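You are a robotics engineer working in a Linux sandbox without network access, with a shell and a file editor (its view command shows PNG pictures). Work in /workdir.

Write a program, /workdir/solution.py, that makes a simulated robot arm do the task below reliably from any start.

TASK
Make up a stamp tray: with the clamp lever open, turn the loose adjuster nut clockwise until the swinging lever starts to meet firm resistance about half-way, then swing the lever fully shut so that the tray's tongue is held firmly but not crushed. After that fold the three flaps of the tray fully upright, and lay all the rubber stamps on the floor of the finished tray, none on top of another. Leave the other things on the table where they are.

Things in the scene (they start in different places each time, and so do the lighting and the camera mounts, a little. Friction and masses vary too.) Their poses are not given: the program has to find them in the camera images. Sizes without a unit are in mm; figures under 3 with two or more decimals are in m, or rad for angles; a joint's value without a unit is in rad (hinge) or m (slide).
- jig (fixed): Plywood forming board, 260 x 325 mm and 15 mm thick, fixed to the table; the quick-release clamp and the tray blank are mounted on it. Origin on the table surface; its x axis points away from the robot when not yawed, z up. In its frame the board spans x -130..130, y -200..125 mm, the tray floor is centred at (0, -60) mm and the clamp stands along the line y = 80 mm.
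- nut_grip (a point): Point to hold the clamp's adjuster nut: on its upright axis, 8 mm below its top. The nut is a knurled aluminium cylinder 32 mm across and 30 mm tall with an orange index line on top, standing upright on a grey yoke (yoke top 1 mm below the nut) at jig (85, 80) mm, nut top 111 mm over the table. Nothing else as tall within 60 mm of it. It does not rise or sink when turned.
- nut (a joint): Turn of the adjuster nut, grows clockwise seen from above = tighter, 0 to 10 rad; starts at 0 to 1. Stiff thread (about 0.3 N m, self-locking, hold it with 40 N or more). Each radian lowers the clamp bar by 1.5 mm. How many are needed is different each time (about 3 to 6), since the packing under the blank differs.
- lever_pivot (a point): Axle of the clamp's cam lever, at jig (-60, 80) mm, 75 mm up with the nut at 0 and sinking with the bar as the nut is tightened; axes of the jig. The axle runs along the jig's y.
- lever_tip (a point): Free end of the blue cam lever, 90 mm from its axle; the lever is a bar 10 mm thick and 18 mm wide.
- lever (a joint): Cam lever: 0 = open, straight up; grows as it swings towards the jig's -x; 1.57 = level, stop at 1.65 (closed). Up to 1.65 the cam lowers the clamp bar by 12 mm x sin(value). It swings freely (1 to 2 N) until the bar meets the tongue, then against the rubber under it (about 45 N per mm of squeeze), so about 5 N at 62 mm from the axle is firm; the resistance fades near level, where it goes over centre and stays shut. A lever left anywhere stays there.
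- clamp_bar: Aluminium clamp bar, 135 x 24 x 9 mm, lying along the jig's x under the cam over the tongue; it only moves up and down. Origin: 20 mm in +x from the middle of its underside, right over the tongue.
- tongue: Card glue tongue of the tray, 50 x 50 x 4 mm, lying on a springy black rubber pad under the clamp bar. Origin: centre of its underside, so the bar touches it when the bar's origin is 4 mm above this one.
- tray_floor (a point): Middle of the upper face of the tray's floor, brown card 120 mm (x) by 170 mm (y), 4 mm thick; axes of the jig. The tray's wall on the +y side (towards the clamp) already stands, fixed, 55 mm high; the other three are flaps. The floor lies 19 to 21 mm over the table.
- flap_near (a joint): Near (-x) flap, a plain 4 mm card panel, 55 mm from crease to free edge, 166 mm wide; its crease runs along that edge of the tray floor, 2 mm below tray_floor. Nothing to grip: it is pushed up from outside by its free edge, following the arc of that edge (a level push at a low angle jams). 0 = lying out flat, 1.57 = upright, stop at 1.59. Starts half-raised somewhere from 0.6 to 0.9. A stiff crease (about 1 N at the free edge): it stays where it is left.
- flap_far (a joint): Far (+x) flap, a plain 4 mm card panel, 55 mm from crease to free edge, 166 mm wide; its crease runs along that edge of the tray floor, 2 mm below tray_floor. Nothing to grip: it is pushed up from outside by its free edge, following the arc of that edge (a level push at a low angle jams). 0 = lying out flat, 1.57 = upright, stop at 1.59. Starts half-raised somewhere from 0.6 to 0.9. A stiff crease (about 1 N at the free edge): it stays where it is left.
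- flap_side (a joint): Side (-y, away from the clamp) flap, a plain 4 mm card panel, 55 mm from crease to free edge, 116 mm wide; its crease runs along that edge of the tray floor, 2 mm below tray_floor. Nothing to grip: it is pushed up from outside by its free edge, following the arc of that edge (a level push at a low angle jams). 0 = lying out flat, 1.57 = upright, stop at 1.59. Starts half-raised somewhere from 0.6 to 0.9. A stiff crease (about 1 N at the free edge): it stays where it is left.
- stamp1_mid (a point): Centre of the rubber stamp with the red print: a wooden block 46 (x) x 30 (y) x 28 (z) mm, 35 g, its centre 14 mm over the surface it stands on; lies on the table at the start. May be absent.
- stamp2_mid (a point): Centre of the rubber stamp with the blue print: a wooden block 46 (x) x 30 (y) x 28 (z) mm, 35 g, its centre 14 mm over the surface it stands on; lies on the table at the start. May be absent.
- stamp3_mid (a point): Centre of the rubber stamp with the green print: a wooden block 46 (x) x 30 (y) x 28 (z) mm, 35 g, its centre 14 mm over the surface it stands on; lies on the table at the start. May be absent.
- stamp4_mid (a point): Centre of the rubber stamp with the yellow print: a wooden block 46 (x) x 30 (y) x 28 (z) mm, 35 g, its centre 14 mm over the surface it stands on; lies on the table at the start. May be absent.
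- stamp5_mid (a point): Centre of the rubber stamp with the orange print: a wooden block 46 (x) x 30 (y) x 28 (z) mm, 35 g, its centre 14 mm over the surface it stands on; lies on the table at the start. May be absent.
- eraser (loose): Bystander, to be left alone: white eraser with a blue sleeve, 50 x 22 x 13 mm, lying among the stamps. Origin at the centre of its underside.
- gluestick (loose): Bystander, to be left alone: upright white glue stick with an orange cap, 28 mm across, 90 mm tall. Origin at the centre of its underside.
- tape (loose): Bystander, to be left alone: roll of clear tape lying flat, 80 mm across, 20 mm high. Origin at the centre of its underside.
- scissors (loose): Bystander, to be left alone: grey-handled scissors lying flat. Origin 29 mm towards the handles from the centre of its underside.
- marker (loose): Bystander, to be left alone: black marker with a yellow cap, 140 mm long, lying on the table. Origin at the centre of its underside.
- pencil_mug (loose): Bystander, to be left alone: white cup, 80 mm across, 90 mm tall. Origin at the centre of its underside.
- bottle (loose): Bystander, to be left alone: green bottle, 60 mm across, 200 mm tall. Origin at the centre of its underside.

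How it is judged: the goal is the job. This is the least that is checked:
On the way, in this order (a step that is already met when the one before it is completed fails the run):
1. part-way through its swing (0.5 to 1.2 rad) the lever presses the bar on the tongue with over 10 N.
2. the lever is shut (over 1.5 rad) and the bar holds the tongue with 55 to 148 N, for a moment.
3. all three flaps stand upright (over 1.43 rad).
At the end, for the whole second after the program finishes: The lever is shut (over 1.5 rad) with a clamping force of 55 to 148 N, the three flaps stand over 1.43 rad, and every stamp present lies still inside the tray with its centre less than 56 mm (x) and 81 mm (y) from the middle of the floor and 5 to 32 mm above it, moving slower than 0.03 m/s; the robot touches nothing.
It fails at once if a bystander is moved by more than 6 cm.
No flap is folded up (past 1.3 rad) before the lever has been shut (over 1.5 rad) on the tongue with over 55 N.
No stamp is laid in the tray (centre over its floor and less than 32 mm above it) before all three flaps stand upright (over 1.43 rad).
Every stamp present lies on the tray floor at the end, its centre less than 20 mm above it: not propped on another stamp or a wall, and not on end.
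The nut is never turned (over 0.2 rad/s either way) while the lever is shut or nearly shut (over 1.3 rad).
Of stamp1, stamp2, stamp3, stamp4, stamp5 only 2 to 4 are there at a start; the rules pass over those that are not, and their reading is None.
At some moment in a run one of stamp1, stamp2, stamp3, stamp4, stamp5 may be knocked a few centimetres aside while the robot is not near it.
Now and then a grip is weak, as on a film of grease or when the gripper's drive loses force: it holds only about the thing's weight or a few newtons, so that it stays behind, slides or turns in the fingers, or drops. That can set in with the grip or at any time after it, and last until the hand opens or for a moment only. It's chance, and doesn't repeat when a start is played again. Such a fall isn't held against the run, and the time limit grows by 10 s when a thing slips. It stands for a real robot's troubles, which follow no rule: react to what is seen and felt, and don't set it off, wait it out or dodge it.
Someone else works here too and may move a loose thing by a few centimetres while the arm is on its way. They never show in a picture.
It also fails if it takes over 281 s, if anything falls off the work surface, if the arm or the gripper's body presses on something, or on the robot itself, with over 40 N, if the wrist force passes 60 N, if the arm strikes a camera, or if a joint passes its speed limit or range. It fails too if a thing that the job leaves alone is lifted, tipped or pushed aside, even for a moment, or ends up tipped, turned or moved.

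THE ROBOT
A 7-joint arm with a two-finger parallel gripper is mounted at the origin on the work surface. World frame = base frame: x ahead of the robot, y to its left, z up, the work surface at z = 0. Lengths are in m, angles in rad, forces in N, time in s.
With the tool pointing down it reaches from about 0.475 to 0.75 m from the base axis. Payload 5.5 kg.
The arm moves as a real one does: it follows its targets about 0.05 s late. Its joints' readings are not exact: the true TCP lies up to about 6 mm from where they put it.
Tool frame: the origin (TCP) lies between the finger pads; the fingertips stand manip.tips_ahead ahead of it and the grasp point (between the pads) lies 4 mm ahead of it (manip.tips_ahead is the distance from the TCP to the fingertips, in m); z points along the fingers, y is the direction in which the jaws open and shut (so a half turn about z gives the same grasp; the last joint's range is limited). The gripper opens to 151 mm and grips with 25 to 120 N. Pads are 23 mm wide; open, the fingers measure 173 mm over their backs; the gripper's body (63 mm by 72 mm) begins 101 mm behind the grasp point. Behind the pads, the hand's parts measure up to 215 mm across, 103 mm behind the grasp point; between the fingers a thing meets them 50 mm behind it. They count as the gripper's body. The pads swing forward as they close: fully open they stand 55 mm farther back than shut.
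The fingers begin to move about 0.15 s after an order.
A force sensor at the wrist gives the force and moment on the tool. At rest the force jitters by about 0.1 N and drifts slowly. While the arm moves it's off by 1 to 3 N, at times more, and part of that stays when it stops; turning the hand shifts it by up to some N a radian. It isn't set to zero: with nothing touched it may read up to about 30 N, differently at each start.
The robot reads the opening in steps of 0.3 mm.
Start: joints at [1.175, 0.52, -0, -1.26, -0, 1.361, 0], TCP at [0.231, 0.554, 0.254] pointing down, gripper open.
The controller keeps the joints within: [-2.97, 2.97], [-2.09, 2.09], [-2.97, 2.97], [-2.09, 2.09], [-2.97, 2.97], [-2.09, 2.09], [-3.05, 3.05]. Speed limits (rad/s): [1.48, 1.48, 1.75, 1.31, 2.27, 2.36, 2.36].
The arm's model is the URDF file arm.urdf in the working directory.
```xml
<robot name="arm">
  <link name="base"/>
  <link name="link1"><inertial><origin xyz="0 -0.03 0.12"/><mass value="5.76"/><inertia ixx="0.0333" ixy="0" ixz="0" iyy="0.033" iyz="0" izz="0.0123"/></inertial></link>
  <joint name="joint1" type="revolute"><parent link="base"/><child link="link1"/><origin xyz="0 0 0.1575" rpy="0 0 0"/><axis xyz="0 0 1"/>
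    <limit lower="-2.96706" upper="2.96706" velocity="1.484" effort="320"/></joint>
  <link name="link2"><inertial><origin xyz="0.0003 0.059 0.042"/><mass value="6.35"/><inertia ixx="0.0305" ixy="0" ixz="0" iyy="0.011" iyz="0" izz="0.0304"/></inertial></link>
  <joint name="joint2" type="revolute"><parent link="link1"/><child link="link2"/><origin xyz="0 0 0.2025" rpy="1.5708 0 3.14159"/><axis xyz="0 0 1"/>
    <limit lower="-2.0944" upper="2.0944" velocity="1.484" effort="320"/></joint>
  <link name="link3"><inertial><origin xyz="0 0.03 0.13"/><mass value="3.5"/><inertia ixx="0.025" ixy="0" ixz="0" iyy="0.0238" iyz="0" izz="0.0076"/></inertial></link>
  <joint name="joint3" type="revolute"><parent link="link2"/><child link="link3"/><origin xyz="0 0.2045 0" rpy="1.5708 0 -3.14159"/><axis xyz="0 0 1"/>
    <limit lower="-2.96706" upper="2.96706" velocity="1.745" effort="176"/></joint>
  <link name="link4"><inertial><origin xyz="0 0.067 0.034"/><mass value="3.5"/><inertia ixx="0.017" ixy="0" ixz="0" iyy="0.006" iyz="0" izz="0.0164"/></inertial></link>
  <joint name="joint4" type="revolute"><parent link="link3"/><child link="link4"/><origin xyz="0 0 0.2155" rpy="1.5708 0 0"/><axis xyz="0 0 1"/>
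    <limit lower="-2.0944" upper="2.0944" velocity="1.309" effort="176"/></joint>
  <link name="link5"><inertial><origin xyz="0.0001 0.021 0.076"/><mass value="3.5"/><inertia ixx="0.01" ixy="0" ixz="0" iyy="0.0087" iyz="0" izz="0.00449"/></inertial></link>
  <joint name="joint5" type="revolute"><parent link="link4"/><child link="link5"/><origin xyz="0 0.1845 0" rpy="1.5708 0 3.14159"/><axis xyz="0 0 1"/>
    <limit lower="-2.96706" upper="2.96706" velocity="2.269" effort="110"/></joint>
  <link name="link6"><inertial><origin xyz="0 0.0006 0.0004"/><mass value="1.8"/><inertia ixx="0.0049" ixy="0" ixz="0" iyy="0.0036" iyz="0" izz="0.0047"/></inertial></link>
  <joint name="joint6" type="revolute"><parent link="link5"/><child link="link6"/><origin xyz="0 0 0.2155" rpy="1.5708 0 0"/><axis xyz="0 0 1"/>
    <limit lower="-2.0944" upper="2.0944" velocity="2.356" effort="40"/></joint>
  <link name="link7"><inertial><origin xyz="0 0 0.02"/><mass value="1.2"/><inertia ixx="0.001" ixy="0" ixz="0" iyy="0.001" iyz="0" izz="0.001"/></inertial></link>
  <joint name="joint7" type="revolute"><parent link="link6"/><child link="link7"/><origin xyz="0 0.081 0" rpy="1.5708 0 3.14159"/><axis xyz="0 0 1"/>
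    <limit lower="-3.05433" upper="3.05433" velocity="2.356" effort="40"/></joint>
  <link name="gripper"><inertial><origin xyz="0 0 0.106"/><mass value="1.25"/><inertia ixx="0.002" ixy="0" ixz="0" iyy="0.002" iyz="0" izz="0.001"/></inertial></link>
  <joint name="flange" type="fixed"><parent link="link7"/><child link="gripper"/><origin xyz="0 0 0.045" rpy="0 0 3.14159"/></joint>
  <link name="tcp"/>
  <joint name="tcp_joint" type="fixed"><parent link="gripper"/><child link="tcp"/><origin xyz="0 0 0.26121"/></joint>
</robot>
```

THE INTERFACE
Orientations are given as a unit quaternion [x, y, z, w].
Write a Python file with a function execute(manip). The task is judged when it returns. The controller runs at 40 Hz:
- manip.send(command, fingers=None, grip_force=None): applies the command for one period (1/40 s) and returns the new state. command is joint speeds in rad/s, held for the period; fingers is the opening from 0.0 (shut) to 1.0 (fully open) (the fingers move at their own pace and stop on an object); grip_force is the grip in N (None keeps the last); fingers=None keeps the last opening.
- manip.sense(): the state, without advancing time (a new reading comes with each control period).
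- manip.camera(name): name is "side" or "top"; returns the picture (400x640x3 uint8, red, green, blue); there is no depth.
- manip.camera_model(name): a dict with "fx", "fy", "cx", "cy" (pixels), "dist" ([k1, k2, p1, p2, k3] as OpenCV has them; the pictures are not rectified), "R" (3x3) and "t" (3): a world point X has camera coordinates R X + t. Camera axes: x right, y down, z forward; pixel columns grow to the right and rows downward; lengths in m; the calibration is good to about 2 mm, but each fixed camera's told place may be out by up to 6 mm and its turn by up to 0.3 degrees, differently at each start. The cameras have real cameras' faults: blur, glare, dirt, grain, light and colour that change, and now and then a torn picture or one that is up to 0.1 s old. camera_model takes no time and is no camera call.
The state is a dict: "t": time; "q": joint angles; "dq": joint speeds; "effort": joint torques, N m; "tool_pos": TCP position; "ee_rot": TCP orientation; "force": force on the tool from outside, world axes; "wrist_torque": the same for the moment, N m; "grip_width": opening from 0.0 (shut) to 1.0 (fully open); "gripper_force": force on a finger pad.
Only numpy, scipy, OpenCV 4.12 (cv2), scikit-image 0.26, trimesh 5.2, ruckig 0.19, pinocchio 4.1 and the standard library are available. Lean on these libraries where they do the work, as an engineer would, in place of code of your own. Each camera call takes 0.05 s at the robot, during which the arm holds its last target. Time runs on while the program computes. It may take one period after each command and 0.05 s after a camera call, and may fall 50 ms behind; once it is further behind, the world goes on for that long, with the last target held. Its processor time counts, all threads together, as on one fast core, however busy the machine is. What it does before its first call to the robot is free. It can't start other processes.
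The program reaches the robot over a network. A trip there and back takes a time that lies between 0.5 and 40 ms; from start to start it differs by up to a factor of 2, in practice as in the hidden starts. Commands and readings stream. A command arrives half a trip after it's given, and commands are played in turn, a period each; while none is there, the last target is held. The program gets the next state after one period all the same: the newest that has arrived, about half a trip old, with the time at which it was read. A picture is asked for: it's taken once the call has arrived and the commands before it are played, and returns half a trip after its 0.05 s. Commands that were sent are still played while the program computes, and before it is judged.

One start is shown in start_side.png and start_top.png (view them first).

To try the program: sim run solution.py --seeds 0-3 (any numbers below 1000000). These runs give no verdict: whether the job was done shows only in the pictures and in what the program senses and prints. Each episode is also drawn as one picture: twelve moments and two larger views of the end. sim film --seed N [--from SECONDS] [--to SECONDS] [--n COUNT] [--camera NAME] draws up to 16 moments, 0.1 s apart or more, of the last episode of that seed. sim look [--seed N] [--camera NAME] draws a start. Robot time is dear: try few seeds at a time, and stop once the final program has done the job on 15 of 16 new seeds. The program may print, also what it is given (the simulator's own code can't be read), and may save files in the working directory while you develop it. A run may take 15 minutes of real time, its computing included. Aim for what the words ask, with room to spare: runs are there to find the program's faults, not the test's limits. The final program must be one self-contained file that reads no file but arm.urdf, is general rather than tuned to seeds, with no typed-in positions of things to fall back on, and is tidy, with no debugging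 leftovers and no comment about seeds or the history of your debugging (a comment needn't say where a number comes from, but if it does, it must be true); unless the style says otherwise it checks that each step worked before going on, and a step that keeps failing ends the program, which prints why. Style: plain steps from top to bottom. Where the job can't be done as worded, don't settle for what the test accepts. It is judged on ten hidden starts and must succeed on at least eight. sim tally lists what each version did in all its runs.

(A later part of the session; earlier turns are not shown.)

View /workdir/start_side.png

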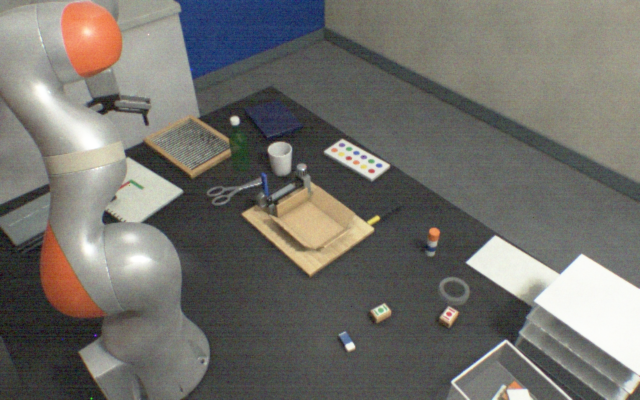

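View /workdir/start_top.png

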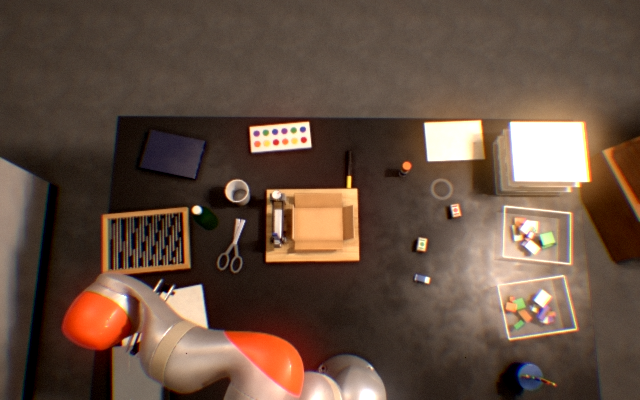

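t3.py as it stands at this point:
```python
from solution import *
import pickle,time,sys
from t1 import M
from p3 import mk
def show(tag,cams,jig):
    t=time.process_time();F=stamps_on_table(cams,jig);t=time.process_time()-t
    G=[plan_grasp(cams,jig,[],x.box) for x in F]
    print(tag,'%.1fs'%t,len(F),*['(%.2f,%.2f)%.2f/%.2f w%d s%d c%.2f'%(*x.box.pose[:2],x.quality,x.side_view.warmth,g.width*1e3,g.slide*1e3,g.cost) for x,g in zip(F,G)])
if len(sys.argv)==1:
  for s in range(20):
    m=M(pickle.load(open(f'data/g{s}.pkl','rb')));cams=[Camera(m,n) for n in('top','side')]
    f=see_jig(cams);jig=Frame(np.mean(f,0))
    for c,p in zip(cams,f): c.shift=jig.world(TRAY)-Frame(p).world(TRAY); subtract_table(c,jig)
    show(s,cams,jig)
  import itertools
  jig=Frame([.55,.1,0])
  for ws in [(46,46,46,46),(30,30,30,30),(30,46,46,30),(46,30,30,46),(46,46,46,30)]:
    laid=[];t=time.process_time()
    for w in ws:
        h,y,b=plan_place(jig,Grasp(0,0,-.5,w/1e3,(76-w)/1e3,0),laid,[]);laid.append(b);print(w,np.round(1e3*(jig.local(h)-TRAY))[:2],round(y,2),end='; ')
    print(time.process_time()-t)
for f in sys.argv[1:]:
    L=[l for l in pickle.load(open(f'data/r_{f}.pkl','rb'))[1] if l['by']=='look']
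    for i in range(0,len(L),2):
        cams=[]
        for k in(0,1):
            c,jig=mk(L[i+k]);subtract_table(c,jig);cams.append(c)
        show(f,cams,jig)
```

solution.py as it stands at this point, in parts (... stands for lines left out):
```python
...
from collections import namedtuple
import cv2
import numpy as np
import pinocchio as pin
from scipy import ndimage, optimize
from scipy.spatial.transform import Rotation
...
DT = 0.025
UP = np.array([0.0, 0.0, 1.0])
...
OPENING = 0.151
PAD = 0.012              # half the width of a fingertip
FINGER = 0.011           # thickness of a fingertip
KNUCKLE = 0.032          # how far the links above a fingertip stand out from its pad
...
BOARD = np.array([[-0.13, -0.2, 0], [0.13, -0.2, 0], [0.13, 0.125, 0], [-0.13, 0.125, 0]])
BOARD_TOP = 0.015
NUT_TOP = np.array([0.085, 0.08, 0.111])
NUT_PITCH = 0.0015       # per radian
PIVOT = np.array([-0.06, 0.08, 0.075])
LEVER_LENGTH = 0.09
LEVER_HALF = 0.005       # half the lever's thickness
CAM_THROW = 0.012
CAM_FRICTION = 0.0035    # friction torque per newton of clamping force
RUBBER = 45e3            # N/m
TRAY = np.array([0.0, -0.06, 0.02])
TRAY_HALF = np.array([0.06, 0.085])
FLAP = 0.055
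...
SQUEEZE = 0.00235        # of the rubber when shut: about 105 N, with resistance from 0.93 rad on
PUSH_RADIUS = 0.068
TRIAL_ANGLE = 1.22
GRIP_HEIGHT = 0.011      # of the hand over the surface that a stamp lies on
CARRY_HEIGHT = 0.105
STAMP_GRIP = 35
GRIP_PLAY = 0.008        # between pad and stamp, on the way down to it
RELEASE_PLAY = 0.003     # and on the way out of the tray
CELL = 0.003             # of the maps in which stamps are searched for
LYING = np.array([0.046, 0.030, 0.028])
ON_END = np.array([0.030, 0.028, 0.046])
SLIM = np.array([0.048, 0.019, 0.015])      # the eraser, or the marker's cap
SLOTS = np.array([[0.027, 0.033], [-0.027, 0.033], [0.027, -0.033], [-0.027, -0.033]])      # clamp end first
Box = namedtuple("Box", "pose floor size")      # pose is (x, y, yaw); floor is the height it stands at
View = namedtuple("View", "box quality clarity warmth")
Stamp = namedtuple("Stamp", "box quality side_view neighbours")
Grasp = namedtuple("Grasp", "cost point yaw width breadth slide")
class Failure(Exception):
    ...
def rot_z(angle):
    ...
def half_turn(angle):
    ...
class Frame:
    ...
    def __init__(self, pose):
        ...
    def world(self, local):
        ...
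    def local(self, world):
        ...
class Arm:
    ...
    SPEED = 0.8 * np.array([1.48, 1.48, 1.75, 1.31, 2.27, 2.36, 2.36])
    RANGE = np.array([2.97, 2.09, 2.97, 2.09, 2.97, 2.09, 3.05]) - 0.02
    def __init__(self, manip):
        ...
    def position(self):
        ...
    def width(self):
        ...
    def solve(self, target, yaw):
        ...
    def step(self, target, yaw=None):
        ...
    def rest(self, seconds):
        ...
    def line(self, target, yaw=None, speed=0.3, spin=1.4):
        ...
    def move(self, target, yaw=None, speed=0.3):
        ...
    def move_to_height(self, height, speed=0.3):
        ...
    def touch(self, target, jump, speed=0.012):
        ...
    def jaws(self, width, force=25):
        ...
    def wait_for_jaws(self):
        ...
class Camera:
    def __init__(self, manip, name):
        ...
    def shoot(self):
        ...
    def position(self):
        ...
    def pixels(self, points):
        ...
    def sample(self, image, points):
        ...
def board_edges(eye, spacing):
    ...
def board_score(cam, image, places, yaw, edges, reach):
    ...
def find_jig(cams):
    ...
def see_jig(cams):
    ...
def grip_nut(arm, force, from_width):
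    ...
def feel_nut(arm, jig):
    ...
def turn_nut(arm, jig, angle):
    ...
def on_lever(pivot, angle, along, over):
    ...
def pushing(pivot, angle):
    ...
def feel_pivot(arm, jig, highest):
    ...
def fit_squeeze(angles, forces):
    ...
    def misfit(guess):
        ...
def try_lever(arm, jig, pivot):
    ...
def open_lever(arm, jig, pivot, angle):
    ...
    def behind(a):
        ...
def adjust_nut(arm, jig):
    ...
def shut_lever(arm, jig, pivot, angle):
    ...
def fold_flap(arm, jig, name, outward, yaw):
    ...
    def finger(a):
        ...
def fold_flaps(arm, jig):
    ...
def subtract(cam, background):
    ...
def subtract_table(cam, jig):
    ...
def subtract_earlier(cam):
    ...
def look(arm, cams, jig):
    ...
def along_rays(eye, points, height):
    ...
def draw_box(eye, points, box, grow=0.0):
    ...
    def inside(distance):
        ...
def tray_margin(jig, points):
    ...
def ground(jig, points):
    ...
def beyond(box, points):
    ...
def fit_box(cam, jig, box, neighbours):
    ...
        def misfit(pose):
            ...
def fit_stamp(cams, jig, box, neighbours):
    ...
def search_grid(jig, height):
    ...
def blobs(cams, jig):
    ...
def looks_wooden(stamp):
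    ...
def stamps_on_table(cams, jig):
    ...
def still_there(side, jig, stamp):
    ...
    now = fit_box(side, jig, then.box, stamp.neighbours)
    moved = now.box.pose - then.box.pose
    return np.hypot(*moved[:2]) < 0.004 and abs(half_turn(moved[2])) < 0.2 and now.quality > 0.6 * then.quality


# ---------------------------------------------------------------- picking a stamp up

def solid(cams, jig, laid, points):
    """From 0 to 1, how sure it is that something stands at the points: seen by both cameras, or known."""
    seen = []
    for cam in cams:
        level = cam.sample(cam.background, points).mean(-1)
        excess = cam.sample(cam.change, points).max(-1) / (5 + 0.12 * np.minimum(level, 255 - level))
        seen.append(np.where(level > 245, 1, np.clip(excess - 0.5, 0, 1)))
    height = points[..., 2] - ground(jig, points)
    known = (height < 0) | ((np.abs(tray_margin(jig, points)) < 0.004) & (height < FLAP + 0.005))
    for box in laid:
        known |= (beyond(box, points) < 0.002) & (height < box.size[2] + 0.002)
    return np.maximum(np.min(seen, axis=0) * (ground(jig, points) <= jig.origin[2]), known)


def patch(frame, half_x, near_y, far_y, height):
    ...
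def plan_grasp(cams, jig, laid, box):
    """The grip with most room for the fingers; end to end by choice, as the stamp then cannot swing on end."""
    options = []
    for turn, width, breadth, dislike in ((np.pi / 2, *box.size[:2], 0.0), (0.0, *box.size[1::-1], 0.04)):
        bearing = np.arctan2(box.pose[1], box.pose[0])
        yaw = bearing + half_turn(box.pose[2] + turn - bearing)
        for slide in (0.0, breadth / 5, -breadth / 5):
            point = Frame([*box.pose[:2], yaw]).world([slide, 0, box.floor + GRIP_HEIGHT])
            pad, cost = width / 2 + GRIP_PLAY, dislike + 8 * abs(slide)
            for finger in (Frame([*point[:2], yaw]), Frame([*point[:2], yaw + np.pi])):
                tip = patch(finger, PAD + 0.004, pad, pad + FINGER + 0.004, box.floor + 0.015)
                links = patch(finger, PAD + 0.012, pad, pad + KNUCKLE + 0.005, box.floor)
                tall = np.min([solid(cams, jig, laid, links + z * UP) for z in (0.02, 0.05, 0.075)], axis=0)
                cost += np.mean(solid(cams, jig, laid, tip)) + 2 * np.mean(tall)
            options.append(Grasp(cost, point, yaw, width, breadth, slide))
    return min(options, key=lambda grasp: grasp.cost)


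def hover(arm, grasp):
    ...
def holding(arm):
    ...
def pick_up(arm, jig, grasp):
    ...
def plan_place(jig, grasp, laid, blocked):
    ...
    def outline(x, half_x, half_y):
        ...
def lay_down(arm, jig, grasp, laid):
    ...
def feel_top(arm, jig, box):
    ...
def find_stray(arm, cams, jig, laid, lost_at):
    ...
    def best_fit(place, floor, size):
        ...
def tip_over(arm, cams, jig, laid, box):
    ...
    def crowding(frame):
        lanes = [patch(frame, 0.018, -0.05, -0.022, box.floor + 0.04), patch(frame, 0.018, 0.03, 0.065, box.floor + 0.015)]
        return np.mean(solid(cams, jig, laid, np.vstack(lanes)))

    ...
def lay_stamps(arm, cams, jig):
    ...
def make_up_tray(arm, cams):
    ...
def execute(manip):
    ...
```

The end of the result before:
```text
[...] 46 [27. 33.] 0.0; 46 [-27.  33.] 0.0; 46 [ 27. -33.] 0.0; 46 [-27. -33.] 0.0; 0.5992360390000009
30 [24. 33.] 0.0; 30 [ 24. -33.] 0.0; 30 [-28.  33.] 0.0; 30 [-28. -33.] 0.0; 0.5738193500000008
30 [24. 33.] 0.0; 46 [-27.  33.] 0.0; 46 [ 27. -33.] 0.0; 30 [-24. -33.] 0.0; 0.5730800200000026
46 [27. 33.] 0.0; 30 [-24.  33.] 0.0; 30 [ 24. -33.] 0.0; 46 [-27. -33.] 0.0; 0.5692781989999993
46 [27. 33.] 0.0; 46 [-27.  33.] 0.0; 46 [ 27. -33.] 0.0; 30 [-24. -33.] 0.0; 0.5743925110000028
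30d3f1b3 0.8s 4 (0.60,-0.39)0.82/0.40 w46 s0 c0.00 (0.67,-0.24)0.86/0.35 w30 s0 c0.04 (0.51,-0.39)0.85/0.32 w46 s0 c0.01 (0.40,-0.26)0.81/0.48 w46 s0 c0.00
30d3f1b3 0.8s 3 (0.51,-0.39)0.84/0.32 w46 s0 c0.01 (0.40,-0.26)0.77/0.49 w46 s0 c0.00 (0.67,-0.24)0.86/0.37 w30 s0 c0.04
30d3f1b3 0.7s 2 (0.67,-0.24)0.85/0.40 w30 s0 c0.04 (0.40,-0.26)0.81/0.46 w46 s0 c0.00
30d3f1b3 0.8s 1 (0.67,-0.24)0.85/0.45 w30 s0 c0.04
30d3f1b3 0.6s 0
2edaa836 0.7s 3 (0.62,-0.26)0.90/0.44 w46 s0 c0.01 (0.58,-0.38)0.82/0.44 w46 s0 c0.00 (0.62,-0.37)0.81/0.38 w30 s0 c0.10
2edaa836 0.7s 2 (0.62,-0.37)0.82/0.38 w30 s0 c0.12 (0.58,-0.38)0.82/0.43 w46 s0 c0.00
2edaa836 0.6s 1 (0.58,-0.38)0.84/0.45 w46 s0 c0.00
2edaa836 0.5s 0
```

```bash
cd /workdir; python - <<'E'
s=open('solution.py').read()
s=s.replace('''def solid(cams, jig, laid, points):
    """From 0 to 1, how sure it is that something stands at the points: seen by both cameras, or known."""
''','''def solid(cams, jig, laid, own, points):
    """From 0 to 1, how sure it is that something other than the own box stands at the points.

    On the table every camera that can see a point must agree; on the jig, what stands there is known.
    """
''')
s=s.replace('''        seen.append(np.where(level > 245, 1, np.clip(excess - 0.5, 0, 1)))
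''','''        blind = (level > 245) | (draw_box(cam.position(), points, own, grow=0.004)[0] > 0.5)
        seen.append(np.where(blind, np.nan, np.clip(excess - 0.5, 0, 1)))
''')
s=s.replace("np.maximum(np.min(seen, axis=0) * (ground(jig, points) <= jig.origin[2]), known)","np.fmax(np.fmin(*seen), known)")
s=s.replace("solid(cams, jig, laid, links","solid(cams, jig, laid, box, links").replace("solid(cams, jig, laid, tip","solid(cams, jig, laid, box, tip").replace("solid(cams, jig, laid, np.v","solid(cams, jig, laid, box, np.v")
open('solution.py','w').write(s)
E
cat > drops.py <<'E'

_ld = lay_down; _n = [0]
def lay_down(arm, jig, grasp, laid):
    k = _n[0]; _n[0] += 1
    rule = DROPS[k] if k < len(DROPS) else None
    step = arm.step; st = [0]
    def s2(t, y=None):
        l = jig.local(arm.position())
        if rule and st[0] == 0 and (l[1] > rule[0] and l[2] < rule[1]): st[0] = 1; print('   FORCED DROP at', np.round(l, 3))
        if 0 < st[0] < 5: arm.fingers = (grasp.width + 0.004) / OPENING; st[0] += 1
        elif st[0] == 5: arm.fingers = 0; st[0] = 6
        step(t, y)
    arm.step = s2
    try: return _ld(arm, jig, grasp, laid)
    finally: del arm.step
_fs = find_stray
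def find_stray(arm, cams, jig, laid, at):
    b = _fs(arm, cams, jig, laid, at); print('   stray', np.round(1000*(jig.local(np.r_[b.pose[:2], b.floor]) - TRAY)), round(b.pose[2]-jig.yaw, 2), b.size, 't %.0f' % arm.state['t']); return b
E
export OMP_NUM_THREADS=1; python t3.py | head -20 | grep -o ' w.. s[-0-9]* c[0-9.]*' | sort | uniq -c
cat solution.py harness.py > x.py; (cat solution.py; echo 'DROPS=[(-.215,1),None,(-.165,1),(-.1,1),(-.12,.08)]'; cat drops.py harness.py) > y.py
sim run x.py --seeds 20-21; sim run y.py --seeds 8,17
```

```text
      7  w30 s0 c0.04
      1  w30 s0 c0.05
     30  w46 s0 c0.00
     12  w46 s0 c0.01
      1  w46 s0 c0.02
      2  w46 s0 c0.03
      1  w46 s0 c0.04
      3  w46 s0 c0.07
      1  w46 s0 c0.09
seed 20: ran (131.89 s, 2.48 s of it while the program computed)
  peaks (forces smoothed over 0.04 s; joint_speed as a share of its limit): {'wrist_N': 20.44, 'joint_speed': 0.78}; upsets: ['stamp2 was moved 26 mm at 63.9 s']
  printed:
    nut at about 3.67 rad: resistance from 1.01 rad on, for about 82 N when shut
    nut at about 4.00 rad: resistance from 0.93 rad on, for about 106 N when shut
    lever shut, its stop felt 1.2 mm above the axle
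    near flap upright, its stop felt -0.8 mm from where expected
    far flap upright, its stop felt +1.1 mm from where expected
    side flap upright, its stop felt +2.0 mm from where expected
    0 in the tray, 3 on the table
       place [27. 33.  0.] w 0.046 slide 0.000 cost 0.00 t 80
    1 in the tray, 2 on the table
       place [-27.  33.   0.] w 0.046 slide 0.000 cost 0.00 t 99
    2 in the tray, 1 on the table
       place [ 27. -33.   0.] w 0.046 slide 0.000 cost 0.01 t 118
    3 in the tray, 0 on the table
    the tray is made up
    data/r_584e423e.pkl
seed 21: ran (102.41 s, 1.94 s of it while the program computed)
  peaks (forces smoothed over 0.04 s; joint_speed as a share of its limit): {'wrist_N': 21.4, 'joint_speed': 0.78}; upsets: ['stamp1 knocked at 41.8 s']
  printed:
    nut at about 2.70 rad: resistance from 1.13 rad on, for about 52 N when shut
    nut at about 3.47 rad: resistance from 0.94 rad on, for about 105 N when shut
    lever shut, its stop felt 1.1 mm above the axle
    near flap upright, its stop felt -1.0 mm from where expected
    far flap upright, its stop felt +1.3 mm from where expected
    side flap upright, its stop felt +1.9 mm from where expected
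    0 in the tray, 3 on the table
       place [27. 33.  0.] w 0.046 slide 0.000 cost 0.03 t 80
    1 in the tray, 2 on the table
       place [-24.  33.   0.] w 0.03 slide 0.000 cost 0.04 t 100
    stopped: the point [0.528 0.028 0.108] is out of reach
    data/r_569f4dfc.pkl
seed 20 drawn, picture: /workdir/pics/film_30_20.png
seed 21 drawn, picture: /workdir/pics/film_30_21.png
2 run
seed 8: ran (162.68 s, 6.52 s of it while the program computed)
  peaks (forces smoothed over 0.04 s; joint_speed as a share of its limit): {'wrist_N': 27.59, 'joint_speed': 0.79}; upsets: ['stamp5 knocked at 16.1 s', 'stamp1 was moved 16 mm at 76.0 s']
  printed:
    nut at about 3.06 rad: resistance from 1.04 rad on, for about 75 N when shut
    nut at about 3.42 rad: resistance from 0.94 rad on, for about 104 N when shut
    lever shut, its stop felt 1.0 mm above the axle
    near flap upright, its stop felt -1.5 mm from where expected
    far flap upright, its stop felt +1.9 mm from where expected
    side flap upright, its stop felt +2.5 mm from where expected
    0 in the tray, 4 on the table
       place [27. 33.  0.] w 0.046 slide 0.000 cost 0.00 t 80
       FORCED DROP at [-0.061 -0.212  0.105]
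    the stamp fell on the way
    0 in the tray, 4 on the table
       place [27. 33.  0.] w 0.046 slide 0.000 cost 0.00 t 94
    1 in the tray, 3 on the table
       place [-24.  33.   0.] w 0.03 slide 0.000 cost 0.04 t 113
       FORCED DROP at [-0.043 -0.162  0.105]
    the stamp fell on the way
    1 in the tray, 2 on the table
       stray [12. -5.  0.] 0.78 [0.046 0.03  0.028] t 124
    it lies flat in the tray
    2 in the tray, 2 on the table
       place [-31.  33.   0.] w 0.046 slide 0.000 cost 0.05 t 134
       FORCED DROP at [-0.069 -0.099  0.105]
    the stamp fell as it was lowered
    2 in the tray, 1 on the table
       stray [-40.  44.   0.] 1.57 [0.046 0.03  0.028] t 149
    it lies flat in the tray
    3 in the tray, 1 on the table
       place [-34. -36.   0.] w 0.046 slide 0.000 cost 0.08 t 159
    stopped: the point [0.522 0.037 0.108] is out of reach
    data/r_63307ce8.pkl
seed 17: stopped at 98.49 s: the force at the wrist passed 60 N (98.49 s, 2.05 s of it while the program computed)
  peaks (forces smoothed over 0.04 s; joint_speed as a share of its limit): {'wrist_N': 61.06, 'joint_speed': 0.78}; upsets: ['stamp4 knocked at 41.4 s']
  printed:
    nut at about 3.28 rad: resistance from 0.99 rad on, for about 89 N when shut
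    nut at about 3.45 rad: resistance from 0.95 rad on, for about 102 N when shut
    lever shut, its stop felt 1.0 mm above the axle
    near flap upright, its stop felt -0.8 mm from where expected
    far flap upright, its stop felt +1.2 mm from where expected
    side flap upright, its stop felt +1.9 mm from where expected
    0 in the tray, 4 on the table
       place [27. 33.  0.] w 0.046 slide 0.000 cost 0.00 t 80
       FORCED DROP at [-0.074 -0.214  0.105]
    the stamp fell on the way
    0 in the tray, 3 on the table
       stray [ -18. -160.  -20.] 4.29 [0.046 0.03  0.028] t 94
    picking it up again
    data/r_5e5d5dd0.pkl
seed 8 drawn, picture: /workdir/pics/film_32_8.png
seed 17 drawn, picture: /workdir/pics/film_32_17.png
2 run
```

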